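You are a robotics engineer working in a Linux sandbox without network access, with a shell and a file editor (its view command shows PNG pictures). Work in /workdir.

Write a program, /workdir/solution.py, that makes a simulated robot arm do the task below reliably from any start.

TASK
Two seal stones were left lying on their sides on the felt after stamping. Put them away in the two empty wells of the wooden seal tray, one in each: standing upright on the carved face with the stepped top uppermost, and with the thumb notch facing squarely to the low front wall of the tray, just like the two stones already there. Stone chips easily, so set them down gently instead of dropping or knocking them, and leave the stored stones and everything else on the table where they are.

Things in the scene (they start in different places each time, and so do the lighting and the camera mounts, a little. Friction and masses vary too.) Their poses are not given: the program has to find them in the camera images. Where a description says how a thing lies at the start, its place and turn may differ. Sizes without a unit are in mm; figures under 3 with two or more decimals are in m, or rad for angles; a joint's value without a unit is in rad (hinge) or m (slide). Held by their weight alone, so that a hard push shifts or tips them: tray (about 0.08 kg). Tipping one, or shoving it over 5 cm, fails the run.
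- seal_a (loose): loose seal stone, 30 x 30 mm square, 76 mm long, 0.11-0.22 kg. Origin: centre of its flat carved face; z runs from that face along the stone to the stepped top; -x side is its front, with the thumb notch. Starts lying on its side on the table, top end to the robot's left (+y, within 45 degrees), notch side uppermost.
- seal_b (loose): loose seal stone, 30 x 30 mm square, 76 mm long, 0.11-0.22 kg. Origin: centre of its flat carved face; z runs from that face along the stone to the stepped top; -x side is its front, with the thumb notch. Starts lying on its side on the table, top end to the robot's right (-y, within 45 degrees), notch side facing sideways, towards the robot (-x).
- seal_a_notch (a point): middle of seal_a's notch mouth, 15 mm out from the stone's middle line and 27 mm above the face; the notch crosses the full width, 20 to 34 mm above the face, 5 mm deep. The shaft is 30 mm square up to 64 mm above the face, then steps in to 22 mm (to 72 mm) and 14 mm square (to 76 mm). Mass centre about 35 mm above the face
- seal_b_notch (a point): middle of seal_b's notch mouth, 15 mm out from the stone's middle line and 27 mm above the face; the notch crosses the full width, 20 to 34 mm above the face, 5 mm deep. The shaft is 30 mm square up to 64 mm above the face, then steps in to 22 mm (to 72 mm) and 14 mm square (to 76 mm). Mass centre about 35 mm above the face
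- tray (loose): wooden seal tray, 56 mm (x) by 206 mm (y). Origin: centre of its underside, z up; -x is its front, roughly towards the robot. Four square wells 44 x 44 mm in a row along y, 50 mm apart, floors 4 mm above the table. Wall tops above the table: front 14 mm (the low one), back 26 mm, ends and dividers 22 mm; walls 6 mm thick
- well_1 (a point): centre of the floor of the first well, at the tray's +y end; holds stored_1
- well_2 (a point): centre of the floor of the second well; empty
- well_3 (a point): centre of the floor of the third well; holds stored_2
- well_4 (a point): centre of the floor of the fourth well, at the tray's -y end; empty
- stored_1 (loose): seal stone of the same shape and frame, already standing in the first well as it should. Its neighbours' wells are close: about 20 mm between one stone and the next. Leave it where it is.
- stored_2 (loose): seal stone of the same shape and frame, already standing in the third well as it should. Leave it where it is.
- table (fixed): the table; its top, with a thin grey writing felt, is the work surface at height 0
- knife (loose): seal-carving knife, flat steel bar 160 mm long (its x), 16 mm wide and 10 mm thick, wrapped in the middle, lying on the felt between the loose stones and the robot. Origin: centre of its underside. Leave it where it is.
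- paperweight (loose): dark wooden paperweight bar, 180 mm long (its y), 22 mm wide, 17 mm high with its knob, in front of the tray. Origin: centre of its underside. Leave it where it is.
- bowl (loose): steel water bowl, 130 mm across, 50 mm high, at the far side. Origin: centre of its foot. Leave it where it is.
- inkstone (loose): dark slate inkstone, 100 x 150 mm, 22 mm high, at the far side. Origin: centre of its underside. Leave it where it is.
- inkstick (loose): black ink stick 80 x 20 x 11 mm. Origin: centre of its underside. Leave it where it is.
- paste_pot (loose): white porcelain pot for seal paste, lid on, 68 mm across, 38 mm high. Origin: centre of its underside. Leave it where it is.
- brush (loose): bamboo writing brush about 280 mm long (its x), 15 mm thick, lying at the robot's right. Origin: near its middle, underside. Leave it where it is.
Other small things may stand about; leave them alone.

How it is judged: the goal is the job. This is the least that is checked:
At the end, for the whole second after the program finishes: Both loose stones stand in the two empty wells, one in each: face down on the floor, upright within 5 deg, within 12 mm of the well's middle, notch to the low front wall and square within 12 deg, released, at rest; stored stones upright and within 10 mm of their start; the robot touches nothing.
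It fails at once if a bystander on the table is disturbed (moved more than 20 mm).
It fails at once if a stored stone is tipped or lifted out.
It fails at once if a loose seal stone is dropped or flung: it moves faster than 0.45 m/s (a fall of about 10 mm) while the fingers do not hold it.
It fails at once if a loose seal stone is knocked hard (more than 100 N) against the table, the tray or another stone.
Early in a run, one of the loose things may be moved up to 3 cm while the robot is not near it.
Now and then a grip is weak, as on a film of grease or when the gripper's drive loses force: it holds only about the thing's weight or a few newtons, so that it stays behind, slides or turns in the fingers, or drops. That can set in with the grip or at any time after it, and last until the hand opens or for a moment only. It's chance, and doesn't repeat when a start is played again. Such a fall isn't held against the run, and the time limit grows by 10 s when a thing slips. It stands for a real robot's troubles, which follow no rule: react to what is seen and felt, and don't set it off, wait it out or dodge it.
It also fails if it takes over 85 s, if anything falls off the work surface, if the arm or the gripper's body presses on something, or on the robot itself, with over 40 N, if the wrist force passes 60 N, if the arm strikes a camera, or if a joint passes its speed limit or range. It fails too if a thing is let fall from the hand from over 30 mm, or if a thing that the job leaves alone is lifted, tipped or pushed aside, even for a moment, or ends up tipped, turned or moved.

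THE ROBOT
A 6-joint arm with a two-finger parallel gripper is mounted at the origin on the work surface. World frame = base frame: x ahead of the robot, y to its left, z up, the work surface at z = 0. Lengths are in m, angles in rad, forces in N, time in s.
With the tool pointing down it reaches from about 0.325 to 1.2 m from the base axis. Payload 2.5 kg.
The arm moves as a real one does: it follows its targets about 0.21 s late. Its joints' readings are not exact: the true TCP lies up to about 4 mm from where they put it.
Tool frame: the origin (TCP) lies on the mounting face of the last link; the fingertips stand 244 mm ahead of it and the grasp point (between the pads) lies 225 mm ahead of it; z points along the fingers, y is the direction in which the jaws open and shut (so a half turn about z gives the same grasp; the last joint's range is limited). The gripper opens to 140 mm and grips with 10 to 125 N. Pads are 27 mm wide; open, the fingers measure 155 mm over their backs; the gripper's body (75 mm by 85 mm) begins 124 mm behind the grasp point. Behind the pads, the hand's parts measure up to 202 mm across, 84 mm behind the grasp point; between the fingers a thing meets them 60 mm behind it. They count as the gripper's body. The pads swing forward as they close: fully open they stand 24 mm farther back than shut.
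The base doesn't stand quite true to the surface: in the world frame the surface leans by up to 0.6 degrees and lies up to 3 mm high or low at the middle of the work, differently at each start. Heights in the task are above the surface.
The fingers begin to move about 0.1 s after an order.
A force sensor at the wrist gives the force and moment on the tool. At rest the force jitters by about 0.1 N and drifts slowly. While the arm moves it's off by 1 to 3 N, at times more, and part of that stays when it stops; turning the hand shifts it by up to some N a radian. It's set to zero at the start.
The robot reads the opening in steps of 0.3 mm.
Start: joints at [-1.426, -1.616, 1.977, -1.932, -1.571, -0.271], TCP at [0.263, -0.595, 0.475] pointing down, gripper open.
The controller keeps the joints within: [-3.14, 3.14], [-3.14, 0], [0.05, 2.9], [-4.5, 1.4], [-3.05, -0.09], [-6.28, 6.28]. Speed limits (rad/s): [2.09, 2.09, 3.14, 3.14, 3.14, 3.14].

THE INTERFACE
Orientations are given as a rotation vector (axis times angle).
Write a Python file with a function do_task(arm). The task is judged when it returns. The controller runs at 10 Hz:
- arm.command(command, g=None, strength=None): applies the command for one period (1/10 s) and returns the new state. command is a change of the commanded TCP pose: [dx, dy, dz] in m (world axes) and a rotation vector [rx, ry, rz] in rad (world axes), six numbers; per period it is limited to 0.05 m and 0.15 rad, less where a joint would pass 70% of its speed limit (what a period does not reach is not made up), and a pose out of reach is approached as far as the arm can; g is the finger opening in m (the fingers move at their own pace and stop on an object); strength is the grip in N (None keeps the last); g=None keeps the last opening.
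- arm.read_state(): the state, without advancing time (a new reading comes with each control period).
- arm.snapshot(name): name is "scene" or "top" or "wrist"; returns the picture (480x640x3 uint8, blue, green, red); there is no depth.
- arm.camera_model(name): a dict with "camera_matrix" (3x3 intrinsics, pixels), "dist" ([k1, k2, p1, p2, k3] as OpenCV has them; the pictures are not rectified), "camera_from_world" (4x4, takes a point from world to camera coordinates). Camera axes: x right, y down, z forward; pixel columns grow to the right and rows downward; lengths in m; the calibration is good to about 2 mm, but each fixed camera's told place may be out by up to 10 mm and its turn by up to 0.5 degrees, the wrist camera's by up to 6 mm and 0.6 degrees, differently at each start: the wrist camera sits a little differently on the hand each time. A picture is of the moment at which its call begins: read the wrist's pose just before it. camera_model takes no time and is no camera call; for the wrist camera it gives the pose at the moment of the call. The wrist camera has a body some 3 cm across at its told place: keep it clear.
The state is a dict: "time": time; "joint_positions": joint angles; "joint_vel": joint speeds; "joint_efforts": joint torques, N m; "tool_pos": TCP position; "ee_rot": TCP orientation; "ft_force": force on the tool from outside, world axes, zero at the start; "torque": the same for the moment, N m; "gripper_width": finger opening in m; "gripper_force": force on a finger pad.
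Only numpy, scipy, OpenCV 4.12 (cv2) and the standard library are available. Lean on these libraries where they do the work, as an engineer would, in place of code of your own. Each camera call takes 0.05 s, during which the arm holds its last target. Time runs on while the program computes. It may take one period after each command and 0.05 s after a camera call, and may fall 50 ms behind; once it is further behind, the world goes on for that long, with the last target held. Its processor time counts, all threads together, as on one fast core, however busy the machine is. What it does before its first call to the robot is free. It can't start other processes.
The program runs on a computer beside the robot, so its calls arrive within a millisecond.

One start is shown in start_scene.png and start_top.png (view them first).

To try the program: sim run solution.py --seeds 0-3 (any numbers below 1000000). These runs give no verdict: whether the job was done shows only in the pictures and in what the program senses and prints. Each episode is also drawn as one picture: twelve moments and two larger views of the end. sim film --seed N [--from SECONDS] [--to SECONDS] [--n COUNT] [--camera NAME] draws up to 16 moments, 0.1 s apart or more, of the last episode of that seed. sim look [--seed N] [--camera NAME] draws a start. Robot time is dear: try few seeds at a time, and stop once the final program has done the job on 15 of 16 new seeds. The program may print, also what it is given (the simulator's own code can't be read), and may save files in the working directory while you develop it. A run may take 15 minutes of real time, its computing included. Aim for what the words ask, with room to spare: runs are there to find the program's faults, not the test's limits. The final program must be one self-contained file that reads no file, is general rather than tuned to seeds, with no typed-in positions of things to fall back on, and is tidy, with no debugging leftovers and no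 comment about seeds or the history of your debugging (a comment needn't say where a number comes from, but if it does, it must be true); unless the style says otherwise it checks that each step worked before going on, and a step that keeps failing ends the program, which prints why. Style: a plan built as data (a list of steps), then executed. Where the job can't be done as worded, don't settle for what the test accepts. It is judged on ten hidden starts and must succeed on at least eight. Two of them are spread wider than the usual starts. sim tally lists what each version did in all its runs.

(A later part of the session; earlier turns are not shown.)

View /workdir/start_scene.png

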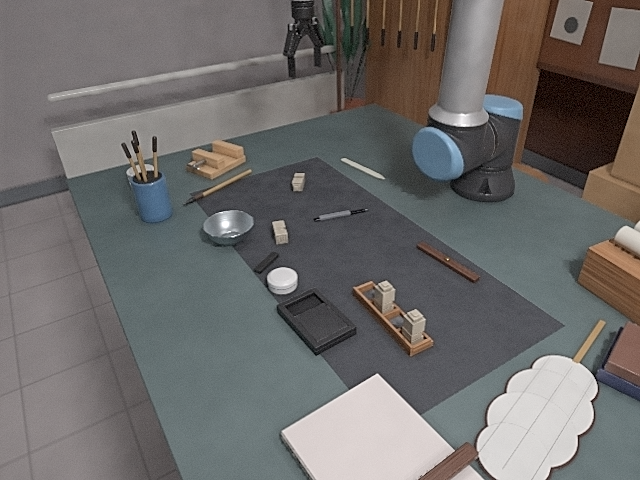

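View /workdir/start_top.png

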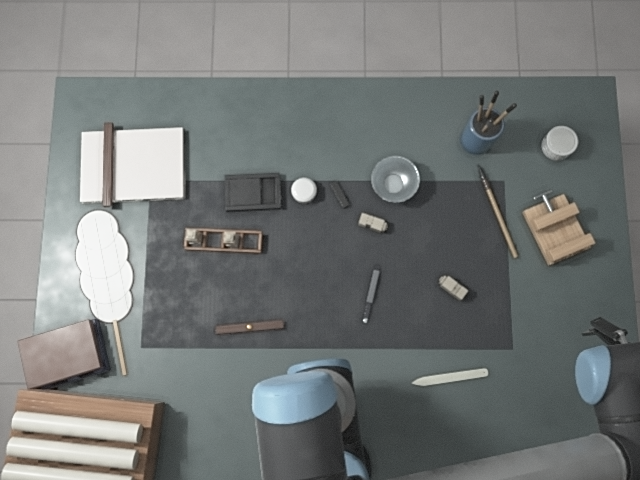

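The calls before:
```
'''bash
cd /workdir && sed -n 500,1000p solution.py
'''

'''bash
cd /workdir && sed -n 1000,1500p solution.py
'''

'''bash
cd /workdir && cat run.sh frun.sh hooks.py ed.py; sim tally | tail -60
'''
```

```text
    grid = np.stack(np.meshgrid(*[np.arange(-margin, margin + 1) * cell] * 2, [10 * MM]), axis=-1)
    points = grid.reshape(-1, 3)
    walls = TRAY.contains(points, 1 * MM)
    wood = 2.0 * walls - (TRAY.contains(points, 12 * MM) & ~TRAY.contains(points, 5 * MM)) * 0.5
    stones = sum((np.abs(points - WELLS[well][:3, 3])[:, :2] < 14 * MM).all(1) for well in filled)
    template = np.stack([wood, 1.5 * stones], axis=1).reshape(*grid.shape[:2], 2).astype(np.float32)
    matches = []
    for yaw in yaws:
        spin = cv2.getRotationMatrix2D((margin, margin), -yaw / DEG, 1)
        scores = cv2.matchTemplate(maps, cv2.warpAffine(template, spin, template.shape[:2]), cv2.TM_CCORR)
        _, score, _, at = cv2.minMaxLoc(scores)
        matches.append(Fit(frame(turn("z", yaw), (*(corner + (np.array(at) + margin) * cell), floor)), score))
    return best(matches).pose


class FreeFelt:
    """How much bare felt there is around each place, from the top camera's picture."""

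    CELL = 5 * MM
    CORNER = np.array([0.2, -0.8])
    SHAPE = (180, 320)

    def __init__(self, view, stones):
        light = cv2.GaussianBlur(view.lab[..., 0], (0, 0), 0.8).astype(np.uint8)
        around = np.zeros_like(light)
        for pose in stones:
            around |= cv2.dilate(view.silhouette(STONE.corners, pose), np.ones((17, 17)))
        felt = np.median(view.lab[around > 0], axis=0)
        taken = (cv2.Canny(light, 14, 30, L2gradient=True) > 0) | (view.lab[..., 0] > felt[0] + 70)
        taken = cv2.dilate((taken & (around == 0)).astype(np.uint8), np.ones((3, 3)))
        free = view.map_of(1 - taken, 0, self.CORNER, self.CELL, self.SHAPE)
        self.room = cv2.distanceTransform(free, cv2.DIST_L2, 5) * self.CELL
        cells = np.stack(np.meshgrid(*map(np.arange, self.SHAPE)), axis=-1)
        self.places = self.CORNER + cells * self.CELL

    def room_at(self, point):
        return self.room.flat[self.distance(point).argmin()]

    def distance(self, point):
        return np.linalg.norm(self.places - point[:2], axis=-1)

    def best_spot(self, start, goal, wanted, keep_off):
        """A spot near `start` and towards `goal` with the room wanted, also from (point, radius) pairs."""
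        room = self.room
        for point, radius in keep_off:
            room = np.minimum(room, self.distance(point) - radius)
        awkward = np.maximum(np.abs(self.distance(np.zeros(2)) - 0.62) - 0.1, 0)
        cost = (self.distance(start) + 0.3 * self.distance(goal) + 30 * wanted * awkward
                + 4 * np.maximum(wanted - room, 0) + 20 * np.maximum(0.75 * wanted - room, 0))
        return self.places[np.unravel_index(cost.argmin(), cost.shape)]


def locate_pads(views):
    """Pose of the open hand in the wrist camera's frame, from pictures with different grounds."""
    half, tip = FULLY_OPEN / MM / 2, tip_reach(FULLY_OPEN)
    pads = Solid([(-13.5, 13.5, y, y + 7.5, tip - 45, tip) for y in (half, -half - 7.5)], 1.5 * MM)
    real = pads.points[:, 2] > (tip - 44.9) * MM
    pads.points, pads.tangents = pads.points[real], pads.tangents[real]
    view = copy.copy(views[0])
    view.lab = np.dstack([views[k % len(views)].lab[..., 0] for k in range(3)])
    steps = np.arange(-9, 9.1, 0.75) * MM
    rough = scan(view, pads, np.eye(4), np.array(list(itertools.product(steps, steps, steps[::2]))))
    return refine(view, pads, rough.pose, MOUNTED)


# ---------------------------------------------------------------- the arm

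PERIOD = 0.1
JOINT_SPEEDS = np.array([2.09, 2.09, 3.14, 3.14, 3.14, 3.14])
POINTING_DOWN = np.diag([1.0, -1.0, -1.0])
GRIP_FORCE = 18               # ample for the weight, yet the stone slides before it is pressed hard
WEAK_GRIP = 12
BUMP_FORCE = 11
TOUCH_FORCE = 3.0
CREEP = 0.6 * MM              # per period, when feeling for a support
WIDTH_TOLERANCE = 4 * MM


def to_vector(hand):
    """A hand pose as position, yaw, pitch and roll; no pitch or roll means pointing down."""
    return np.r_[hand[:3, 3], Rotation.from_matrix(hand[:3, :3] @ POINTING_DOWN).as_euler("ZYX")]


def to_pose(vector):
    return frame(turn("ZYX", vector[3:]) @ POINTING_DOWN, vector[:3])


def tool_path(vectors):
    """TCP positions and rotation matrices for rows of hand vectors."""
    rotations = turn("ZYX", vectors[:, 3:]) @ POINTING_DOWN
    return vectors[:, :3] - rotations @ TOOL_FROM_HAND[:3, 3], rotations


def joint_angles(vectors):
    """Elbow-up inverse kinematics (UR10e link lengths) for rows of hand vectors."""
    d1, upper, fore, d4, d5, d6 = 0.1807, 0.6127, 0.57155, 0.17415, 0.11985, 0.11655
    positions, rotations = tool_path(vectors)
    x, y, z = rotations.transpose(2, 0, 1)
    wrist = positions - d6 * z
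    radius = np.maximum(np.hypot(*wrist[:, :2].T), d4)
    q1 = heading(wrist.T) - np.arcsin(d4 / radius)
    ahead = np.stack([np.cos(q1), np.sin(q1), 0 * q1], axis=1)
    left = np.cross(UP, ahead)
    q5 = -np.arccos(np.clip((z * left).sum(1), -1, 1))
    link = np.cross(left, z) / np.minimum(np.sin(q5), -1e-6)[:, None]
    q6 = np.arctan2((link * y).sum(1), (link * x).sum(1))
    q6 = q1 - vectors[:, 3] + wrap(-q6 - q1 + vectors[:, 3])
    out, up = ((wrist - d5 * link) * ahead).sum(1), (wrist - d5 * link)[:, 2] - d1
    q3 = np.arccos(np.clip((out ** 2 + up ** 2 - upper ** 2 - fore ** 2) / (2 * upper * fore), -1, 1))
    q2 = -np.arctan2(up, out) - np.arctan2(fore * np.sin(q3), upper + fore * np.cos(q3))
    q4 = -np.arctan2(link[:, 2], (link * ahead).sum(1)) - np.pi / 2 - q2 - q3
    return np.stack([q1, q2, q3, q4, q5, q6], axis=1)


def within_reach(vectors, slack=0.0):
    """Whether the arm takes all these poses well inside its ranges, clear of its base and the table."""
    vectors = np.atleast_2d(vectors)
    _, q2, q3, _, q5, _ = joint_angles(vectors).T
    tilt = np.arccos(np.cos(vectors[:, 4]) * np.cos(vectors[:, 5]))
    return bool(np.all((q2 < -0.3) & (q3 > 0.4) & (q3 < 2.72 + slack)
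                       & (np.abs(q5 + np.pi / 2) < 1.15 + slack) & (tilt < 62 * DEG + slack)))


class Robot:
    """Smooth, force-watched moves of the hand, and pictures tied to its pose."""

    def __init__(self, arm):
        self.arm = arm
        self.state = arm.read_state()
        self.target = to_vector(self.hand)
        self.home = self.hand
        self.held_width = None
        self.lenses = {}
        for name in ("top", "wrist"):
            model = arm.camera_model(name)
            intrinsics = np.asarray(model["camera_matrix"])
            self.lenses[name] = intrinsics, cv2.initUndistortRectifyMap(
                intrinsics, np.asarray(model["dist"]), None, intrinsics, (640, 480), cv2.CV_32FC1)
        self.mount = np.linalg.inv(arm.camera_model("wrist")["camera_from_world"] @ self.hand)

    @property
    def hand(self):
        rotation = Rotation.from_rotvec(self.state["ee_rot"]).as_matrix()
        return frame(rotation, self.state["tool_pos"]) @ TOOL_FROM_HAND

    @property
    def width(self):
        return self.state["gripper_width"]

    @property
    def holding(self):
        return self.held_width is not None

    @property
    def grip_is_weak(self):
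        return self.state["gripper_force"] < WEAK_GRIP

    def picture(self, name, camera):
        intrinsics, maps = self.lenses[name]
        image = cv2.remap(self.arm.snapshot(name), *maps, cv2.INTER_LINEAR,
                          borderMode=cv2.BORDER_REPLICATE)
        return View(image, intrinsics, camera, distant=name == "top")

    def overview(self):
        return self.picture("top", np.linalg.inv(self.arm.camera_model("top")["camera_from_world"]))

    def look(self):
        self.state = self.arm.read_state()
        view = self.picture("wrist", self.hand @ self.mount)
        parts = hand_parts(self.width)
        view.tinted = view.silhouette(parts, self.hand)
        # The pads hide nothing of a stone between them.
        view.hide(parts[2:] if self.holding else parts, self.hand, 2)
        return view

    def tick(self, vector=None, opening=None):
        """One control period."""
        vector = self.target if vector is None else vector
        positions, rotations = tool_path(np.array([self.target, vector]))
        spin = Rotation.from_matrix(rotations[1] @ rotations[0].T).as_rotvec()
        self.state = self.arm.command([*(positions[1] - positions[0]), *spin], opening, GRIP_FORCE)
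        self.target = vector

    def nearby(self, pose):
        """The pose's vector, with its yaw counted on from the target's."""
        vector = to_vector(pose)
        vector[3] = self.target[3] + wrap(vector[3] - self.target[3])
        return vector

    def stop(self, pose):
        """Take the target, which runs ahead of the hand, back to a pose."""
        vector = self.nearby(pose)
        for _ in range(5):
            gap = vector - self.target
            share = 1 / max(1, np.linalg.norm(gap[:3]) / 0.025, np.linalg.norm(gap[3:]) / 0.09)
            self.tick(self.target + share * gap)
            if share == 1:
                return

    def brake(self):
        """Come to rest where the lagging hand is heading anyway, but go no lower."""
        vector = (self.nearby(self.hand) + self.target) / 2
        vector[2] = max(vector[2], self.hand[2, 3] + 0.5 * MM)
        self.stop(to_pose(vector))

    def route(self, poses):
        """Finely spaced hand vectors through the poses, turning the last joint within its range."""
        corners = [self.target]
        for pose in poses:
            vector = to_vector(pose)
            swing = wrap(vector[3] - corners[-1][3])
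            vector[3] = corners[-1][3] + swing
            last_joint = joint_angles(vector[None])[0, 5]
            if abs(last_joint) > 5.8 and abs(swing) > 25 * DEG:
                vector[3] += 2 * np.pi * np.sign(last_joint)
            corners.append(vector)
        return np.vstack([np.linspace(a, b, 16) for a, b in zip(corners, corners[1:])])

    @staticmethod
    def timing(route, speed):
        """Time at each point of a route, as fast as the speed and the controller's limits allow."""
        positions, rotations = tool_path(route)
        spins = Rotation.from_matrix(rotations[1:] @ rotations[:-1].transpose(0, 2, 1)).magnitude()
        steps = np.max([np.linalg.norm(np.diff(route[:, :3], axis=0), axis=1) / speed,
                        np.linalg.norm(np.diff(positions, axis=0), axis=1) / 0.44, spins / 1.35,
                        (np.abs(np.diff(joint_angles(route), axis=0)) / JOINT_SPEEDS).max(1) / 0.58],
                       axis=0)
        return np.r_[0, np.cumsum(steps + 1e-9)]

    def move(self, *poses, speed=0.35, opening=None, within=1 * MM, firm_grip=False):
        """Move through the poses, rounding the corners, until the hand is `within` of the last.

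        Stops at a bump, when the fingers lose their hold or, with `firm_grip`, when it weakens.
        """
        route = self.route(poses)
        if not within_reach(route[-1], slack=0.1):
            raise StepFailed("the hand cannot reach the pose it needs")
        times = self.timing(route, speed)
        count = int(np.ceil(times[-1] / PERIOD))
        ramp = int(np.clip(count // 2, 2, 4))
        moments = np.arange(1 - ramp, count + ramp + 1) / count * times[-1]
        path = np.stack([np.interp(moments, times, column) for column in route.T], axis=1)
        path = uniform_filter1d(path, ramp, axis=0, mode="nearest")[ramp - (ramp - 1) // 2:][:count + ramp - 1]
        limit = np.linalg.norm(self.state["ft_force"]) + BUMP_FORCE
        for index in range(len(path) + 10):
            before = self.hand
            self.tick(path[min(index, len(path) - 1)], opening)
            if np.linalg.norm(self.state["ft_force"]) > limit:
                self.stop(before)
                raise StepFailed("the hand met something")
            self.check_hold()
            if firm_grip and self.grip_is_weak:
                self.brake()
                raise StepFailed("the grip has gone weak")
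            distance, angle = difference(self.hand, poses[-1])
            if index >= len(path) - 1 and distance + 0.1 * angle < within:
                return
        self.target = self.nearby(self.hand)
        raise StepFailed("the arm did not follow")

    def check_hold(self):
        if self.holding and self.width < self.held_width - WIDTH_TOLERANCE:
            self.brake()
            self.set_fingers(0.0)
            # The fingers may have caught the stone again by its stepped top.
            self.held_width = self.width if self.width > 9 * MM else None
            raise StepFailed("the stone slid out of the fingers")

    def touch_down(self, depth):
        """Creep down by at most `depth`; returns whether the wrist felt a support."""
        forces = [self.state["ft_force"][2]]
        bottom = self.target[2] - depth
        step = CREEP if depth < 20 * MM else 2 * CREEP
        while self.hand[2, 3] > bottom + 0.3 * MM and len(forces) < depth / step + 10:
            self.tick(self.target - np.r_[0, 0, min(step, self.target[2] - bottom), 0, 0, 0])
            if self.state["ft_force"][2] - np.median(forces) > TOUCH_FORCE:
                self.stop(shift(z=0.3 * MM) @ self.hand)
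                return True
            forces.append(self.state["ft_force"][2])
            self.check_hold()
        return False

    def set_fingers(self, opening):
        """Order an opening and wait until the fingers have stopped."""
        self.tick(opening=opening)
        for _ in range(15):
            before = self.width
            self.tick()
            if abs(self.width - opening) < 1 * MM or abs(self.width - before) < 0.5 * MM:
                return

    def grip(self, width):
        self.set_fingers(0.0)
        if abs(self.width - width) > WIDTH_TOLERANCE:
            raise StepFailed(f"the fingers closed to {self.width / MM:.0f} mm instead of {width / MM:.0f}")
        self.held_width = self.width

    def release(self, gap):
        """Open the fingers by `gap`."""
        self.held_width = None
        self.set_fingers(min(max(self.width, 30 * MM) + gap, FULLY_OPEN))


# ---------------------------------------------------------------- the job

Grasp = namedtuple("Grasp", "hand width", defaults=(30 * MM,))

TIP_CLEARANCE = 4.5 * MM      # of the fingertips above what a lying stone rests on
LOW_THINGS = 17 * MM          # the knife and the paperweight are no higher
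SLANTS = (50 * DEG, 57 * DEG)     # between the fingers and the axis of a stone to be stood up
STANDOFF = 56 * MM            # of the last look before a grasp
NARROW, WIDE = 14 * MM, 46 * MM   # finger openings beyond the stone's width
STANDING_LEAN = 25 * DEG
CARRY_HEIGHT = 48 * MM
HOVER = 6 * MM                # where the creep towards a support begins
SURE_FIT = 0.75               # for reading the notch, or lowering a stone at speed
GOOD_FIT = 0.7                # for finding a stone
FAIR_FIT = 0.6                # for confirming what is expected
NOTCH_MARGIN = 1.5


@dataclass
class Stone:
    """What is known of one loose stone."""

    well: int
    pose: np.ndarray = None
    notch_votes: np.ndarray = None
    in_hand: np.ndarray = None      # its pose in the hand's frame while it is held
    gripped: np.ndarray = None      # the same, as it was when the fingers closed
    taken_at: np.ndarray = None
    clutter: np.ndarray = None      # things seen around it, once it has fallen somewhere
    unsure: bool = False            # its place in the fingers is in doubt
    lost: bool = False
    fallen: bool = False
    seated: bool = False

    @property
    def middle(self):
        return apply(self.pose, STONE.middle)

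    @property
    def standing(self):
        return lean(self.pose) < STANDING_LEAN

    @property
    def notch_known(self):
        return self.notch_votes[0] - max(self.notch_votes[1:].max(), 0) > NOTCH_MARGIN

    def update(self, view, pose, score):
        """Take a fitted pose, turned so that the notch is where the good fits so far put it."""
        if score > SURE_FIT:
            self.notch_votes = self.notch_votes + notch_evidence(view, pose)
        winner = int(self.notch_votes.argmax())
        self.notch_votes = np.roll(self.notch_votes, -winner)
        self.pose = pose @ QUARTER_TURNS[winner]

    def nearest_turn(self, pose):
        """Of the four poses with the same outline, the one most like the last known."""
        return min((pose @ quarter for quarter in QUARTER_TURNS),
                   key=lambda turned: difference(turned, self.pose)[1])


def backed_off(hand, distance):
    return hand @ shift(z=-distance)


def at_height(pose, height):
    return shift(z=height - pose[2, 3]) @ pose


def top_grasp(pose):
    """Hand pose along a standing stone's axis, jaws on its front and back, camera on its left."""
    return pose @ frame(turn("z", np.pi / 2) @ POINTING_DOWN, (0, 0, 51 * MM))


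def side_grasp(pose, tilt, along=44 * MM, clearance=TIP_CLEARANCE):
    """Hand pose on a lying stone's flanks, leaning over its top end, camera uppermost."""
    axis = pose[:3, 2]
    jaws = min(pose[:3, 0], pose[:3, 1], key=lambda side: abs(side[2]))
    jaws = jaws * np.sign(np.cross(UP, axis) @ jaws)
    upper = np.cross(axis, jaws)
    slant = max(lean(pose) - tilt, 0)
    ahead = -axis * np.cos(slant) - upper * np.sin(slant)
    rise = (tip_reach(30 * MM) * np.sin(slant) + 13.5 * np.cos(slant) - 15) * MM + clearance
    return frame(np.column_stack([np.cross(jaws, ahead), jaws, ahead]),
                 apply(pose, (0, 0, along)) + upper * rise)


def levelled(pose, tilt):
    """The pose turned the short way, about its middle, until its axis leans by `tilt`."""
    spin = Rotation.from_rotvec(unit(np.cross(UP, pose[:3, 2]) + 1e-9) * (tilt - lean(pose)))
    middle = apply(pose, STONE.middle)
    return frame(spin.as_matrix(), middle) @ frame(position=-middle) @ pose


class Job:
    """The steps of the job. Each checks its own result and raises StepFailed if it is wrong."""

    def __init__(self, arm):
        self.robot = Robot(arm)
        self.stones = [Stone(well=2), Stone(well=4)]
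        self.tray = None
        self.tray_measured = False
        self.felt = None
        self.floor_points = []
        self.pad_views = []

    # What is known of the table

    def filled_wells(self):
        return [*STORED_WELLS, *(stone.well for stone in self.stones if stone.seated)]

    def stored_poses(self):
        return [self.tray @ WELLS[well] for well in self.filled_wells()]

    def others(self, stone):
        return [other for other in self.stones if other is not stone and not other.seated]

    def floor(self, point):
        """Height of the felt, as last measured near a point."""
        near = [(np.linalg.norm(known[:2] - point[:2]), known[2]) for known in self.floor_points]
        return min(near)[1] if near else 0.0

    def note_floor(self, solid, pose):
        """Remember the felt's height under something that rests on it."""
        middle = apply(pose, solid.middle)
        self.floor_points = [known for known in self.floor_points
                             if np.linalg.norm(known[:2] - middle[:2]) > 60 * MM]
        self.floor_points.append(np.r_[middle[:2], solid.lowest(pose)])

    def support(self, point):
        """Height of what a stone would stand on at a point: the felt or a well's floor."""
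        return self.floor(point) + 4 * MM * self.near_tray(point, -6 * MM)

    def near_tray(self, point, margin):
        return bool(np.all(np.abs(apply(np.linalg.inv(self.tray), point)[:2])
                           < TRAY.high.max(0)[:2] + margin))

    def clear_of_stored(self, hand):
        """Whether the hand behind the pads, camera included, keeps off the stones in the tray."""
        links = hand_parts(30 * MM + WIDE)[2:6]
        points = [np.linspace(links[:, :4], links[:, 4:], 6).reshape(-1, 3),
                  np.array(list(itertools.product(range(-40, 41, 20), range(-45, 46, 15), (-124, -150)))) * MM,
                  np.array(list(itertools.product((50, 85), (-20, 0, 20), (-185, -220)))) * MM]
        margin = 8 * MM if self.tray_measured else 22 * MM
        return not any(STONE.contains(apply(np.linalg.inv(pose) @ hand, np.vstack(points)), margin).any()
                       for pose in self.stored_poses())

    def fingers_fit(self, stone, hand, opening):
        """Whether the open fingers keep off the tray, the stones in it and any clutter."""
        half, tip = opening / 2, tip_reach(opening) * MM
        points = apply(hand, list(itertools.product(
            np.linspace(-13.5 * MM, 13.5 * MM, 7), np.outer((1, -1), half + np.array([0, 4, 8]) * MM).flat,
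            tip - np.arange(0, 60, 4) * MM)))
        solids = [(TRAY, self.tray)] + [(STONE, pose) for pose in self.stored_poses()]
        if any(solid.contains(apply(np.linalg.inv(pose), points), 1.5 * MM).any() for solid, pose in solids):
            return False
        low = points[points[:, 2] < self.floor(stone.middle) + LOW_THINGS]
        if stone.clutter is None or not len(low) or not len(stone.clutter):
            return True
        return (cdist(stone.clutter[:, :2], low[:, :2]).min(1) < 4 * MM).sum() < 8

    def leaning_grasp(self, stone):
        """A grasp from which the lying stone can be stood up, if the hand has room to lean."""
        for slant in SLANTS:
            grasp = Grasp(side_grasp(stone.pose, max(lean(stone.pose) - slant, 0)))
            way_in = [grasp.hand, backed_off(grasp.hand, STANDOFF)]
            if (within_reach([to_vector(pose) for pose in way_in]) and all(map(self.clear_of_stored, way_in))
                    and self.fingers_fit(stone, grasp.hand, grasp.width + NARROW)):
                return grasp
        return None

    def plain_grasp(self, stone):
        """A grasp of a lying stone from straight above: across it, across it higher up, or end to end."""
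        across = [Grasp(side_grasp(stone.pose, 0, along * MM, clearance))
                  for clearance in (TIP_CLEARANCE, LOW_THINGS + 1 * MM) for along in (38, 26, 50)]
        end_to_end = [Grasp(side_grasp(stone.pose, 0, 38 * MM, clearance) @ QUARTER_TURNS[1], 76 * MM)
                      for clearance in (8 * MM, 13 * MM)]
        for grasp in across + (end_to_end if lean(stone.pose) > 80 * DEG else []):
            if self.fingers_fit(stone, grasp.hand, grasp.width + NARROW):
                return grasp
        return across[3]

    def grasp_for(self, stone):
        if stone.standing:
            return Grasp(top_grasp(stone.pose))
        return self.leaning_grasp(stone) or self.plain_grasp(stone)

    def travel(self, goal, opening):
        """Take the empty hand to a pose, passing above everything on the felt."""
        robot = self.robot
        if difference(robot.hand, goal)[0] < 50 * MM and difference(robot.hand, goal)[1] < 30 * DEG:
            return robot.move(goal, opening=opening, within=2 * MM)
        start, end = (at_height(pose, max(pose[2, 3], 140 * MM)) for pose in (robot.hand, goal))
        poses = [start, end, goal]
        if not within_reach(robot.route(poses)):
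            poses.insert(1, to_pose(to_vector(end) * (1, 1, 1, 1, 0, 0)))
        robot.move(*poses, speed=0.4, opening=opening, within=2 * MM)

    # Looking
```

```text
    # Looking

    def see_tray(self, view, search):
        """Measure the tray; with `search`, allow for its having been moved."""
        guess, yaw = self.tray, heading(self.tray[:3, 0])
        if search:
            guess = match_tray(view, guess[:3, 3], (34 if self.tray_measured else 56) * MM, 2 * MM, yaw + np.arange(-15, 16, 3) * DEG,
                               self.floor(guess[:3, 3]), self.filled_wells())
        uncovered = view.hidden.copy()
        view.hidden |= view.tinted
        for well in self.filled_wells():
            view.hide(STONE.corners, guess @ WELLS[well], 6)
        spread = LYING / ((1, 1, 1, 2, 2, 1) if search else (10, 10, 8, 4, 4, 30))
        fit = refine(view, TRAY, guess, spread, view.wood, reach=(7 if search else 4) * MM)
        view.hidden = uncovered
        if fit.score > FAIR_FIT:
            self.tray = fit.pose
            self.note_floor(TRAY, fit.pose)
        return fit.score > FAIR_FIT

    def mask_stored(self, view):
        """Keep the stones in the tray from being taken for part of a loose one."""
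        for pose in self.stored_poses():
            view.tinted |= cv2.dilate(view.silhouette(STONE.corners, pose), np.ones((7, 7)))

    def stones_in(self, view, near, radius, leans, propped=False):
        """Well-fitting loose stones within `radius` of a point, nearest first."""
        found = []
        for blob, centre in stone_blobs(view):
            place = view.on_plane(centre, self.floor(near) + 35 * MM)
            if np.linalg.norm(place[:2] - near[:2]) > radius:
                continue
            fit = fit_blob(view, blob, centre, self.support(place), leans)
            if propped and 0.4 < fit.score < 0.9 and lean(fit.pose) > 10 * DEG:
                fit = unless_beaten(fit, [fit_propped(view, fit.pose, self.support(place))])
            middle = apply(fit.pose, STONE.middle)
            stored = any(np.linalg.norm(middle[:2] - pose[:2, 3]) < 28 * MM for pose in self.stored_poses())
            if fit.score > FAIR_FIT and not stored and shown_share(view, fit.pose) > 0.6:
                found.append(fit)
        return sorted(found, key=lambda fit: np.linalg.norm(apply(fit.pose, STONE.middle) - near))

    def see_resting(self, stone):
        """Measure a stone lying or standing about where it is thought to be; returns how far off."""
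        view, expected = self.robot.look(), stone.pose
        self.mask_stored(view)
        spread = spread_for(lean(expected))
        fit = unless_beaten(polish(view, expected, spread), [refine(view, STONE, expected, spread, view.stone)])
        if fit.score < 0.8 and stone.standing:
            fit = best([fit, fit_standing(view, (*stone.middle[:2], self.support(stone.middle)))])
        if fit.score < 0.8 or not stone.standing:
            leans = [lean(expected)] if fit.score > 0.8 and spread is LYING else [lean(expected), 0, np.pi / 2]
            fit = best([fit, *self.stones_in(view, stone.middle, 75 * MM, leans, stone.fallen)[:1]])
        if fit.score < (FAIR_FIT if self.near_tray(stone.middle, 20 * MM) else GOOD_FIT):
            raise StepFailed("the stone is not where it should be")
        pose = stone.nearest_turn(fit.pose)
        if difference(pose, expected)[1] > 40 * DEG:
            stone.notch_votes = np.zeros(4)
        stone.update(view, pose, fit.score)
        stone.clutter = view.clutter(pose, self.floor(stone.middle)) if stone.fallen else None
        if spread_for(lean(pose)) is LYING and not stone.fallen:
            self.note_floor(STONE, pose)
        return difference(pose, expected)

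    def see_held(self, stone):
        """Measure the stone in the fingers; returns the view and whether it has slipped."""
        robot = self.robot
        robot.check_hold()
        view, hand = robot.look(), robot.hand
        fit = fit_held(view, hand, stone.in_hand, stone.gripped)
        pads = apply(np.linalg.inv(fit.pose) @ hand, np.array([(-12, 0, 17), (12, 0, 17), (0, 0, 0)]) * MM)
        stone.unsure = fit.score < SURE_FIT or robot.width < 26 * MM
        if fit.score < FAIR_FIT or not STONE.contains(pads, 6 * MM).any():
            robot.set_fingers(0.0)
            robot.check_hold()
            stone.unsure = True
        else:
            stone.update(view, fit.pose, fit.score)
            stone.in_hand = np.linalg.inv(hand) @ stone.pose
        stone.pose = hand @ stone.in_hand
        slid = np.linalg.norm(apply(stone.in_hand, STONE.middle) - apply(stone.gripped, STONE.middle))
        swung = np.arccos(np.clip(stone.in_hand[:3, 2] @ stone.gripped[:3, 2], -1, 1))
        return view, slid > 6 * MM or swung > 8 * DEG or fit.score < FAIR_FIT

    def pick_out(self, stone, view):
        """The pose of a stone that got away, if the picture shows it."""
        if self.near_tray(stone.middle, 100 * MM):
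            self.see_tray(view, search=True)
            fit = best([fit_standing(view, (self.tray @ pose)[:3, 3])
                        for well, pose in WELLS.items() if well not in self.filled_wells()])
            if fit.score > GOOD_FIT:
                return fit.pose
            self.mask_stored(view)
        for leans, needed in (((0, 90), 0.85), ((0, 20, 45, 70, 90), FAIR_FIT)):
            for fit in self.stones_in(view, stone.middle, 0.3, np.array(leans) * DEG, needed == FAIR_FIT):
                if fit.score > needed and not self.is_another(stone, fit.pose):
                    return fit.pose
        return None

    def search(self, stone):
        """Look for a stone that got away: from two sides where it was last, then with the top camera."""
        robot = self.robot
        for attempt in ("here", "turned", "elsewhere"):
            yaw = robot.target[3]
            if attempt == "turned":
                yaw -= np.copysign(np.pi / 2, yaw)
            if attempt == "elsewhere":
                self.travel(robot.home, FULLY_OPEN)
                seen = [fit.pose for fit in self.stones_in(robot.overview(), stone.middle, 0.6, (0, np.pi / 2))
                        if not self.is_another(stone, fit.pose)]
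                if not seen:
                    break
                stone.pose, stone.notch_votes, yaw = seen[0], np.zeros(4), robot.target[3]
            self.travel(to_pose([*stone.middle[:2], 0.17, yaw, 0, 0]), FULLY_OPEN)
            pose = self.pick_out(stone, robot.look())
            if pose is not None:
                pose = stone.nearest_turn(pose)
                # Only a stone that has hardly moved still has its notch where it was.
                distance, angle = difference(at_height(pose, 0), at_height(stone.pose, 0))
                if distance > 40 * MM or angle > 25 * DEG:
                    stone.notch_votes = np.zeros(4)
                stone.pose, stone.lost = pose, False
                return
        raise StepFailed("the stone is nowhere to be seen")

    def is_another(self, stone, pose):
        return any(np.linalg.norm(apply(pose, STONE.middle) - other.middle) < 45 * MM
                   and abs(pose[:3, 2] @ other.pose[:3, 2]) > 0.9 for other in self.others(stone))

    def read_notch(self, stone):
        """Look at a standing stone from a slant, across a corner, until its notch is certain."""
        start = to_vector(self.robot.hand)[3]
        yaws = heading(stone.pose[:3, 0]) + np.array([45, 135, 225, 315]) * DEG
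        for yaw in sorted(yaws, key=lambda each: abs(wrap(each - start))):
            hand = backed_off(to_pose([*stone.middle, yaw, 30 * DEG, 0]), 110 * MM)
            if not stone.notch_known and within_reach(to_vector(hand)):
                self.travel(hand, FULLY_OPEN)
                self.see_resting(stone)
        if not stone.notch_known:
            raise StepFailed("the stone's notch cannot be made out")

    def fault_in_well(self, stone):
        """What is wrong with the way the stone stands in its well, if anything."""
        pose = np.linalg.inv(self.tray @ WELLS[stone.well]) @ stone.pose
        faults = {"is outside its well": np.abs(pose[:2, 3]).max() > 8.5 * MM,
                  "is not on the well's floor": abs(pose[2, 3]) > 7 * MM,
                  "leans": lean(pose) > 5 * DEG,
                  "does not face the front": abs(heading(pose[:3, 0])) > 7 * DEG}
        return next((fault for fault, present in faults.items() if present), None)

    # Handling

    def take(self, stone):
        """Look once more from close by, close the fingers on the stone and lift it a little."""
        robot, standing = self.robot, stone.standing
        for _ in range(3):
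            grasp = self.grasp_for(stone)
            hand = backed_off(grasp.hand, STANDOFF)
            gap = WIDE if self.fingers_fit(stone, hand @ shift(z=8 * MM), grasp.width + WIDE) else NARROW
            robot.move(hand, speed=0.25, opening=grasp.width + gap)
            self.see_resting(stone)
            if stone.standing != standing:
                raise StepFailed("the stone does not rest as it seemed to")
            grasp = self.grasp_for(stone)
            distance, angle = difference(backed_off(grasp.hand, STANDOFF), hand)
            if distance < 10 * MM and angle < 10 * DEG:
                break
        else:
            raise StepFailed("the stone's place does not settle")
        robot.tick(opening=grasp.width + NARROW)
        robot.move(backed_off(grasp.hand, STANDOFF - 5 * MM), backed_off(grasp.hand, 16 * MM), speed=0.12,
                   within=20 * MM)
        robot.move(grasp.hand, speed=0.015 if stone.fallen else 0.05)
        stone.in_hand, stone.taken_at = np.linalg.inv(robot.hand) @ stone.pose, stone.middle
        stone.gripped, stone.unsure = stone.in_hand, False
        robot.grip(grasp.width)
        robot.move(shift(z=22 * MM) @ grasp.hand, speed=0.08, within=2 * MM, firm_grip=True)
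        # A fallen stone may have been propped askew, and shift as the fingers square it up.
        if self.see_held(stone)[1] and not stone.fallen:
            raise StepFailed("the stone slipped as it was lifted")

    def hand_for(self, stone, pose):
        return pose @ np.linalg.inv(stone.in_hand)

    def spot_for(self, stone, room=90 * MM):
        keep_off = [(other.middle, 40 * MM) for other in self.others(stone)]
        keep_off += [(pose[:3, 3], 0.75 * room) for pose in self.stored_poses()]
        spot = self.felt.best_spot(stone.middle, (self.tray @ WELLS[4])[:3, 3], room, keep_off)
        return np.r_[spot, self.floor(spot)]

    def set_down(self, stone, floor):
        """Lower the held stone until something carries it; creep farther if its grip is in doubt."""
        robot = self.robot
        for _ in range(5):
            hand = to_pose(robot.target)
            gap = STONE.lowest(hand @ stone.in_hand) - floor
            hover = 30 * MM if stone.unsure else HOVER
            try:
                if gap > hover + 3 * MM:
                    robot.move(shift(z=hover - gap) @ hand, speed=0.025 if robot.grip_is_weak else 0.04,
                               within=2 * MM, firm_grip=not robot.grip_is_weak)
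                    gap = hover
                room = apply(robot.hand, hand_parts(robot.width).reshape(-1, 3))[:, 2].min() - floor
                felt = robot.touch_down(min(max(gap, 0) + 6 * MM, room - 1 * MM))
            except StepFailed:
                if not robot.holding:
                    raise
                self.see_held(stone)
                stone.unsure = True
                continue
            stone.pose = robot.hand @ stone.in_hand
            if felt:
                return
            # In a weak grip the stone gives way before the wrist feels anything.
            unhindered = STONE.lowest(stone.pose)
            self.see_held(stone)
            if unhindered + 3 * MM < STONE.lowest(stone.pose) < floor + HOVER or unhindered < floor - 15 * MM:
                return
        raise StepFailed("no support was felt under the stone")

    def let_go(self, stone, gap):
        self.robot.release(gap)
        stone.in_hand, stone.clutter = None, None

    def lay_down(self, stone):
        """Put a badly held stone down: in its well if it is there, or back, or on the nearest bare felt."""
        self.see_held(stone)
        well = self.tray @ WELLS[stone.well]
        if stone.standing and np.linalg.norm(stone.middle[:2] - well[:2, 3]) < 8 * MM:
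            self.set_down(stone, well[2, 3])
            if stone.pose[2, 3] < well[2, 3] + 8 * MM or stone.unsure:
                return
        floor = self.floor(stone.middle)
        away = np.linalg.norm(stone.middle[:2] - stone.taken_at[:2]) > 25 * MM
        if self.near_tray(stone.middle, 15 * MM) or away and STONE.lowest(stone.pose) > floor + 8 * MM:
            spot = self.spot_for(stone, (45 if stone.standing else 60) * MM)
            if np.linalg.norm(spot[:2] - stone.middle[:2]) > 12 * MM:
                self.carry_to(stone, frame(position=spot - stone.middle) @ stone.pose, firm_grip=False)
                self.see_held(stone)
            floor = spot[2]
        self.settle_on(stone, 0 if lean(stone.pose) < 45 * DEG else np.pi / 2, floor)

    def recover(self, stone):
        """After a failed step: put down what is still held, free the hand and lift it clear."""
        robot = self.robot
        stone.lost, stone.seated = True, False
        for _ in range(3):
            if robot.holding and stone.lost:
                try:
                    self.lay_down(stone)
                    stone.lost = False
                except StepFailed as failure:
                    print(f"while putting the stone down: {failure}")
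        if stone.in_hand is not None and (stone.lost or stone.unsure):
            stone.pose, stone.lost, stone.fallen = robot.hand @ stone.in_hand, True, True
        self.let_go(stone, NARROW)
        robot.move(at_height(robot.hand, max(125 * MM, robot.hand[2, 3])), speed=0.2, within=20 * MM)

    def settle_on(self, stone, tilt, floor):
        """Bring the held stone's lean to `tilt`, following any turning in the fingers; set it down."""
        robot = self.robot
        for _ in range(3):
            if abs(lean(stone.pose) - tilt) < (12 if stone.unsure else 4) * DEG:
                break
            pose = levelled(stone.pose, tilt)
            height = max(STONE.lowest(stone.pose), floor + 15 * MM)
            hand = self.hand_for(stone, shift(z=height - STONE.lowest(pose)) @ pose)
            if not within_reach(to_vector(hand)):
                break
            robot.move(at_height(robot.hand, max(hand[2, 3], robot.hand[2, 3]) + 4 * MM), hand, speed=0.1)
            self.see_held(stone)
        self.set_down(stone, floor)

    def carry_to(self, stone, pose, firm_grip=True):
        """Carry the stone to above a pose: low, unless a stored stone is in the way."""
        robot = self.robot
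        line = np.linspace(stone.middle[:2], apply(pose, STONE.middle)[:2], 30)
        blocked = any(np.linalg.norm(line - stored[:2, 3], axis=1).min() < (60 if stone.standing else 85) * MM
                      for stored in self.stored_poses())
        height = max(self.floor(stone.middle), self.floor(pose[:3, 3])) + CARRY_HEIGHT
        goal = self.hand_for(stone, shift(z=height - STONE.lowest(pose)) @ pose)
        over = shift(z=55 * MM * blocked) @ goal
        start = at_height(robot.hand, over[2, 3])
        if blocked:
            robot.move(start, speed=0.15, within=10 * MM)
        robot.move(start, over, goal, speed=0.25, firm_grip=firm_grip)

    # The plan's steps

    def calibrate(self):
        """Correct the wrist camera's place on the hand from how it sees the open pads."""
        robot = self.robot
        if self.pad_views:
            robot.move(shift(0.1, 0.12) @ robot.hand)
        self.pad_views = self.pad_views[-2:] + [robot.picture("wrist", robot.mount)]
        fit = locate_pads(self.pad_views)
        if fit.score < 0.45:
            raise StepFailed("the finger pads cannot be made out")
        robot.mount = np.linalg.inv(fit.pose) @ robot.mount

    def survey(self):
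        """Find the tray, both loose stones and the free felt with the top camera."""
        view = self.robot.overview()
        ahead = np.array([0.62, 0.0, 0.0])
        self.tray = match_tray(view, ahead, 0.45, 4 * MM, np.arange(-60, 61, 5) * DEG, 0, STORED_WELLS)
        found = self.stones_in(view, ahead, 0.55, [np.pi / 2])
        if len(found) < 2:
            raise StepFailed(f"{len(found)} loose stones seen instead of 2")
        poses = [fit.pose for fit in sorted(found, key=lambda fit: -fit.score)[:2]]
        poses.sort(key=lambda pose: np.linalg.norm(apply(pose, STONE.middle) - self.tray[:3, 3]))
        for stone, pose in zip(self.stones, poses):
            stone.pose, stone.notch_votes = pose, np.zeros(4)
        self.felt = FreeFelt(view, poses)

    def find(self, stone):
        """Bring the hand before the stone and measure it with the wrist camera."""
        if stone.lost:
            self.search(stone)
        for _ in range(3):
            if stone.standing:
                self.read_notch(stone)
            hand = self.grasp_for(stone).hand
            if not stone.standing:
                hand = side_grasp(stone.pose, (np.pi - lean(hand)) / 2)
            self.travel(backed_off(hand, 110 * MM), 30 * MM + WIDE)
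            distance, angle = self.see_resting(stone)
            if distance < 60 * MM and angle < 30 * DEG:
                stone.seated = self.fault_in_well(stone) is None
                return
        raise StepFailed("the stone's place does not settle")

    def lay_within_reach(self, stone):
        """Move a stone the hand cannot lean over to a free spot, lying across the arm's reach."""
        robot = self.robot
        self.take(stone)
        spot = self.spot_for(stone)
        flat = levelled(stone.pose, np.pi / 2)
        swings = [wrap(heading(spot) + side * DEG - heading(flat[:3, 2])) for side in (-90, -60, 60, 90)]
        for swing in sorted(swings, key=abs):
            pose = frame(turn("z", swing) @ flat[:3, :3], spot + UP * 15 * MM) @ frame(position=-STONE.middle)
            if self.leaning_grasp(Stone(stone.well, pose)) is not None:
                break
        self.carry_to(stone, pose)
        self.see_held(stone)
        self.settle_on(stone, np.pi / 2, spot[2])
        self.let_go(stone, WIDE)
        stone.fallen = False
        robot.move(shift(z=50 * MM) @ robot.hand, within=np.inf)
        if self.leaning_grasp(stone) is None:
            raise StepFailed("the hand still cannot lean over the stone")

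    def stand_up(self, stone):
        """Turn the stone upright on the way to a free spot, set it down and let go."""
        robot = self.robot
        spot = self.spot_for(stone)
        upright = levelled(stone.pose, 0)[:3, :3]
        options = []
        for yaw in np.arange(-80, 81, 20) * DEG:
            hand = self.hand_for(stone, frame(turn("z", yaw) @ upright, spot + UP * 30 * MM))
            high = max(spot[2] + 92 * MM, robot.hand[2, 3] + 25 * MM)
            first, last = robot.route([hand])[[0, -1]]
            poses = [at_height(robot.hand, high - 20 * MM),
                     at_height(to_pose(0.7 * first + 0.3 * last), high),
                     at_height(to_pose(0.25 * first + 0.75 * last), high),
                     hand]
            route = robot.route(poses)
            if within_reach(route) and all(map(self.clear_of_stored, [*poses[2:], shift(z=-30 * MM) @ hand])):
                options.append((robot.timing(route, 0.25)[-1], yaw, poses))
        if not options:
            raise StepFailed("there is no way to stand the stone up from here")
        robot.move(*min(options)[2], speed=0.25)
        self.see_held(stone)
        self.settle_on(stone, 0, spot[2])
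        self.let_go(stone, WIDE)
        stone.fallen = False
        if not stone.standing:
            raise StepFailed("the stone did not come upright")
        stone.pose = levelled(stone.pose, 0)
        self.note_floor(STONE, stone.pose)
        # Straighten the hand round the stone before it turns about it.
        straight = to_pose([*stone.middle[:2], stone.pose[2, 3] + 85 * MM, robot.target[3], 0, 0])
        if difference(straight, top_grasp(stone.pose))[1] > 45 * DEG:
            robot.move(to_pose(robot.route([straight]).mean(0)), within=np.inf)

    def grip_from_above(self, stone):
        self.read_notch(stone)
        self.take(stone)

    def bring_to_well(self, stone):
        """Measure the tray from beyond its open end, then go round the stored stone to the well."""
        robot = self.robot
        self.carry_to(stone, self.tray @ shift(y=-140 * MM))
        view, slipped = self.see_held(stone)
        view.hide(STONE.corners, stone.pose, 4)
        if not self.see_tray(view, search=True):
            raise StepFailed("the tray is not where it should be")
        self.tray_measured = True
        if slipped:
            raise StepFailed("the stone slipped on the way")
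        above = self.tray @ WELLS[stone.well] @ shift(z=CARRY_HEIGHT - 4 * MM)
        if stone.well != 4:
            ways = [[above @ shift(side, along) for along in (-105 * MM, -50 * MM, 0)]
                    for side in (-62 * MM, 62 * MM)]
            # Pass on the side with fewer things for a slipping stone to fall on.
            ways.sort(key=lambda way: -sum(self.felt.room_at(pose[:3, 3]) for pose in way))
            ways = [[self.hand_for(stone, pose) for pose in way] for way in ways]
            way = next((way for way in ways if within_reach(robot.route(way))), ways[0])
            robot.move(*way, speed=0.18, within=np.inf, firm_grip=True)
        robot.move(self.hand_for(stone, above), speed=0.16)

    def seat(self, stone):
        """Line the stone up over its well, lower it to the floor and let go."""
        robot = self.robot
        for _ in range(3):
            view, slipped = self.see_held(stone)
            view.hide(STONE.corners, stone.pose, 4)
            self.see_tray(view, search=False)
            well = self.tray @ WELLS[stone.well]
            if slipped and stone.unsure:
                raise StepFailed("the stone slipped above its well")
            offset = np.linalg.norm((stone.pose - well)[:2, 3])
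            if offset < 3 * MM and difference(stone.pose, well)[1] < 3 * DEG:
                break
            robot.move(self.hand_for(stone, at_height(well, max(stone.pose[2, 3], well[2, 3] + 28 * MM))),
                       speed=0.08)
        else:
            raise StepFailed("the stone will not line up with its well")
        robot.move(self.hand_for(stone, at_height(well, stone.pose[2, 3])), within=np.inf)
        self.set_down(stone, well[2, 3])
        if stone.pose[2, 3] - well[2, 3] > 8 * MM and not stone.unsure:
            raise StepFailed("the stone met something above the well's floor")
        self.let_go(stone, NARROW)

    def check_seated(self, stone):
        """Lift the hand off and see how the stone stands."""
        robot = self.robot
        robot.move(shift(z=64 * MM) @ robot.hand, speed=0.15, within=20 * MM)
        robot.move(shift(z=15 * MM) @ to_pose(robot.target), opening=110 * MM, within=2 * MM)
        view = robot.look()
        fit = fit_standing(view, (self.tray @ WELLS[stone.well])[:3, 3])
        stone.pose = stone.nearest_turn(fit.pose)
        view.hide(STONE.corners, stone.pose, 4)
        self.see_tray(view, search=False)
        fault = "cannot be made out" if fit.score < FAIR_FIT else self.fault_in_well(stone)
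        if fault:
            stone.fallen = True
            raise StepFailed(f"the stone {fault}")
        stone.seated = True

    def withdraw(self):
        self.robot.move(at_height(self.robot.hand, 0.17))


# ---------------------------------------------------------------- the plan

Step = namedtuple("Step", "name action stone needed", defaults=(None, lambda stone: True))
MAX_FAILURES = 4


def make_plan(job):
    def lying(stone):
        return not stone.seated and not stone.standing

    def awkward(stone):
        return lying(stone) and job.leaning_grasp(stone) is None

    def loose(stone):
        return not stone.seated

    plan = [Step("calibrate the wrist camera", job.calibrate), Step("survey the table", job.survey)]
    for stone in job.stones:
        plan += [Step("find the stone", job.find, stone),
                 Step("lay it within reach", job.lay_within_reach, stone, awkward),
                 Step("pick it up", job.take, stone, lying),
                 Step("stand it on the felt", job.stand_up, stone, lying),
                 Step("grip it from above", job.grip_from_above, stone, loose),
                 Step("bring it to its well", job.bring_to_well, stone, loose),
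                 Step("lower it in", job.seat, stone, loose),
                 Step("check how it stands", job.check_seated, stone, loose)]
    return plan + [Step("withdraw", job.withdraw)]


def execute(plan, job):
    """Run the plan. When a step fails with a stone, start on that stone again from where it is."""
    failures = [0] * len(plan)
    index = 0
    while index < len(plan):
        step = plan[index]
        label = step.name if step.stone is None else f"well {step.stone.well}: {step.name}"
        try:
            if step.stone is None:
                step.action()
            elif step.needed(step.stone):
                step.action(step.stone)
            index += 1
        except StepFailed as failure:
            print(f"{job.robot.state['time']:.1f} s, {label}: {failure}")
            failures[index] += 1
            hopeless = failures[index] >= MAX_FAILURES
            if step.stone is not None:
                try:
                    job.recover(step.stone)
```

```text
#!/bin/bash
cd /workdir; cat solution.py hooks.py > dev.py; sim run dev.py --seeds $1 | tee last.txt
if [ -n "$2" ]; then for t in $(grep -o 'tag .*' last.txt | cut -d' ' -f2); do echo == $t; cat d/$t.txt; done; fi
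#!/bin/bash
cd /workdir; (cat solution.py; sed "s/    job=Job(arm);/    job=Job(Faulty(arm));/" hooks.py; echo "FAULT=$2"; cat fault.py) > inject.py; sim run inject.py --seeds $1 | tee last.txt

# ===== development harness =====
import pickle,time as _time,traceback,os
np.set_printoptions(precision=1,suppress=True,linewidth=200)
REC={'ticks':[],'views':[],'log':[]}
_init=View.__init__
def _vi(self,image,K,cam,distant=False):
    _init(self,image,K,cam,distant); self.rec={'im':image,'K':K,'cam':cam,'fits':[],'t':CUR['job'].robot.state['time'],'step':CUR['step'],'hand':CUR['job'].robot.hand,'w':CUR['job'].robot.width}; REC['views'].append(self.rec)
View.__init__=_vi
CUR={'step':''}
def L(*a): _flush(); _L(*a); LOGF.write(REC['log'][-1]+'\n'); LOGF.flush()
def _flush():
    while CUR.get('n',0)<len(REC['views']): pickle.dump(REC['views'][CUR.get('n',0)],PKF); PKF.flush(); CUR['n']=CUR.get('n',0)+1
def _L(*a): REC['log'].append(f"{CUR['job'].robot.state['time']:5.1f} "+' '.join(str(x) for x in a))
_refine=refine
def refine(view,solid,guess,*a,**k):
    f=_refine(view,solid,guess,*a,**k); view.rec['fits'].append(('S' if solid is STONE else 'T' if solid is TRAY else 'P',f.pose,f.score,guess)); return f
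def _best(k):
    return max([f[2] for f in REC['views'][-1]['fits'] if f[0]==k] or [0])
def _eul(P): return Rotation.from_matrix(P[:3,:3]).as_euler('ZYX')/DEG
def _wrap(cls,name,after):
    o=getattr(cls,name)
    def w(self,*a,**k):
        r=o(self,*a,**k); after(self,r,*a,**k); return r
    setattr(cls,name,w)
_wrap(Job,'see_resting',lambda s,r,st:L('  rest',st.middle/MM,'lean %.1f low %.1f sc %.2f d %.1f a %.1f'%(lean(st.pose)/DEG,STONE.lowest(st.pose)/MM,_best('S'),r[0]/MM,r[1]/DEG),st.notch_votes))
_wrap(Job,'see_held',lambda s,r,st:L('  held',apply(st.in_hand,STONE.middle)/MM,'pitch %.1f lean %.1f low %.1f sc %.2f'%(np.arctan2(st.in_hand[0,2],-st.in_hand[2,2])/DEG,lean(st.pose)/DEG,STONE.lowest(st.pose)/MM,_best('S')),'SLIP' if r[1] else '',st.notch_votes))
_wrap(Job,'see_tray',lambda s,r,v,search:L('  tray',s.tray[:3,3]/MM,_eul(s.tray),'sc %.2f'%_best('T'),r))
_wrap(Robot,'touch_down',lambda s,r,d:L('  touch',r,'z %.1f'%(s.hand[2,3]/MM),'F',np.array([t['ft_force'][2] for t in REC['ticks'][-6:]]),'low',[float(round(STONE.lowest(s.hand@st.in_hand)/MM,1)) for st in CUR['job'].stones if st.in_hand is not None]))
def _seated(s,r,st):
    P=np.linalg.inv(s.tray@WELLS[st.well])@st.pose; L('  SEATED',P[:3,3]/MM,_eul(P),'sc %.2f'%_best('S'))
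_wrap(Job,'check_seated',_seated)
_wrap(Job,'calibrate',lambda s,r:L('  mount',s.robot.mount[:3,3]/MM,'sc %.2f'%_best('P')))
_wrap(Job,'survey',lambda s,r:L('  survey',s.tray[:2,3]/MM,round(heading(s.tray[:3,0])/DEG),[(st.middle[:2]/MM,round(heading(st.pose[:3,2])/DEG)) for st in s.stones]))
_wrap(Robot,'tick',lambda s,r,*a,**k:REC['ticks'].append(dict(s.state,target=s.target,step=CUR['step'],holding=s.holding)))
def _named(n):
    o=getattr(Job,n)
    def w(self,*a):
        CUR['step']=n;L(n)
        try: return o(self,*a)
        except StepFailed as e: L('  FAILED',e); raise
    setattr(Job,n,w)
for n in 'calibrate survey find take lay_within_reach stand_up grip_from_above bring_to_well seat check_seated withdraw recover search'.split(): _named(n)
def do_task(arm):
    global LOGF,PKF
    tag='%d_%d'%(abs(arm.camera_model('top')['camera_from_world'][0,3])*1e6%1e4,_time.time()%1e5);print('tag',tag)
    LOGF=open(f'd/{tag}.txt','w');PKF=open(f'd/{tag}.v','wb');CUR['tf']=open(f'd/{tag}.t','w')
    job=Job(arm);CUR['job']=job
    try: execute(make_plan(job),job)
    except Exception: print(traceback.format_exc()[-900:])
    L('end')
def _tl(s,r,*a,**k):
    t=s.state;CUR['tf'].write('%.2f w%.1f g%.1f F%s z%.1f tz%.1f\n'%(t['time'],t['gripper_width']*1e3,t['gripper_force'],t['ft_force'],s.hand[2,3]*1e3,s.target[2]*1e3));CUR['tf'].flush()
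_wrap(Robot,'tick',_tl)
class Ed:
    def __enter__(s): s.s=open('/workdir/solution.py').read(); return s
    def __call__(s,a,b):
        assert s.s.count(a)==1,(s.s.count(a),a); s.s=s.s.replace(a,b)
    def between(s,a,b,new):
        i=s.s.index(a); j=s.s.index(b,i); s.s=s.s[:i]+new+s.s[j:]
    def __exit__(s,t,*a):
        if t is None: open('/workdir/solution.py','w').write(s.s)
version 1, probe.py: 1 runs, on seeds 1; peak wrist force 1 N, highest fall 0 mm, largest shift of a thing to be left alone 0 mm
version 2, dev.py: 1 runs, on seeds 1; peak wrist force 35 N, highest fall 0 mm, largest shift of a thing to be left alone 0 mm
version 3, dev.py: 2 runs, on seeds 1-2; peak wrist force 23 N, highest fall 0 mm, largest shift of a thing to be left alone 0 mm
version 4, dev.py: 2 runs, on seeds 2-3; peak wrist force 17 N, highest fall 0 mm, largest shift of a thing to be left alone 0 mm
version 5, dev.py: 4 runs, on seeds 3-6; peak wrist force 29 N, highest fall 0 mm, largest shift of a thing to be left alone 0 mm
version 6, inject.py: 2 runs, on seeds 7-8; peak wrist force 18 N, highest fall 24 mm, largest shift of a thing to be left alone 0 mm
version 7, inject.py: 2 runs, on seeds 9-10; peak wrist force 18 N, highest fall 30 mm, largest shift of a thing to be left alone 10 mm
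version 8, inject.py: 2 runs, on seeds 11-12; peak wrist force 68 N, highest fall 30 mm, largest shift of a thing to be left alone 0 mm
version 9, inject.py: 2 runs, on seeds 13-14; peak wrist force 60 N, highest fall 26 mm, largest shift of a thing to be left alone 0 mm
version 10, inject.py: 2 runs, on seeds 15-16; peak wrist force 49 N, highest fall 27 mm, largest shift of a thing to be left alone 0 mm
version 11, inject.py: 3 runs, on seeds 13-15; peak wrist force 25 N, highest fall 26 mm, largest shift of a thing to be left alone 40 mm
The program as it stands hasn't run.
```

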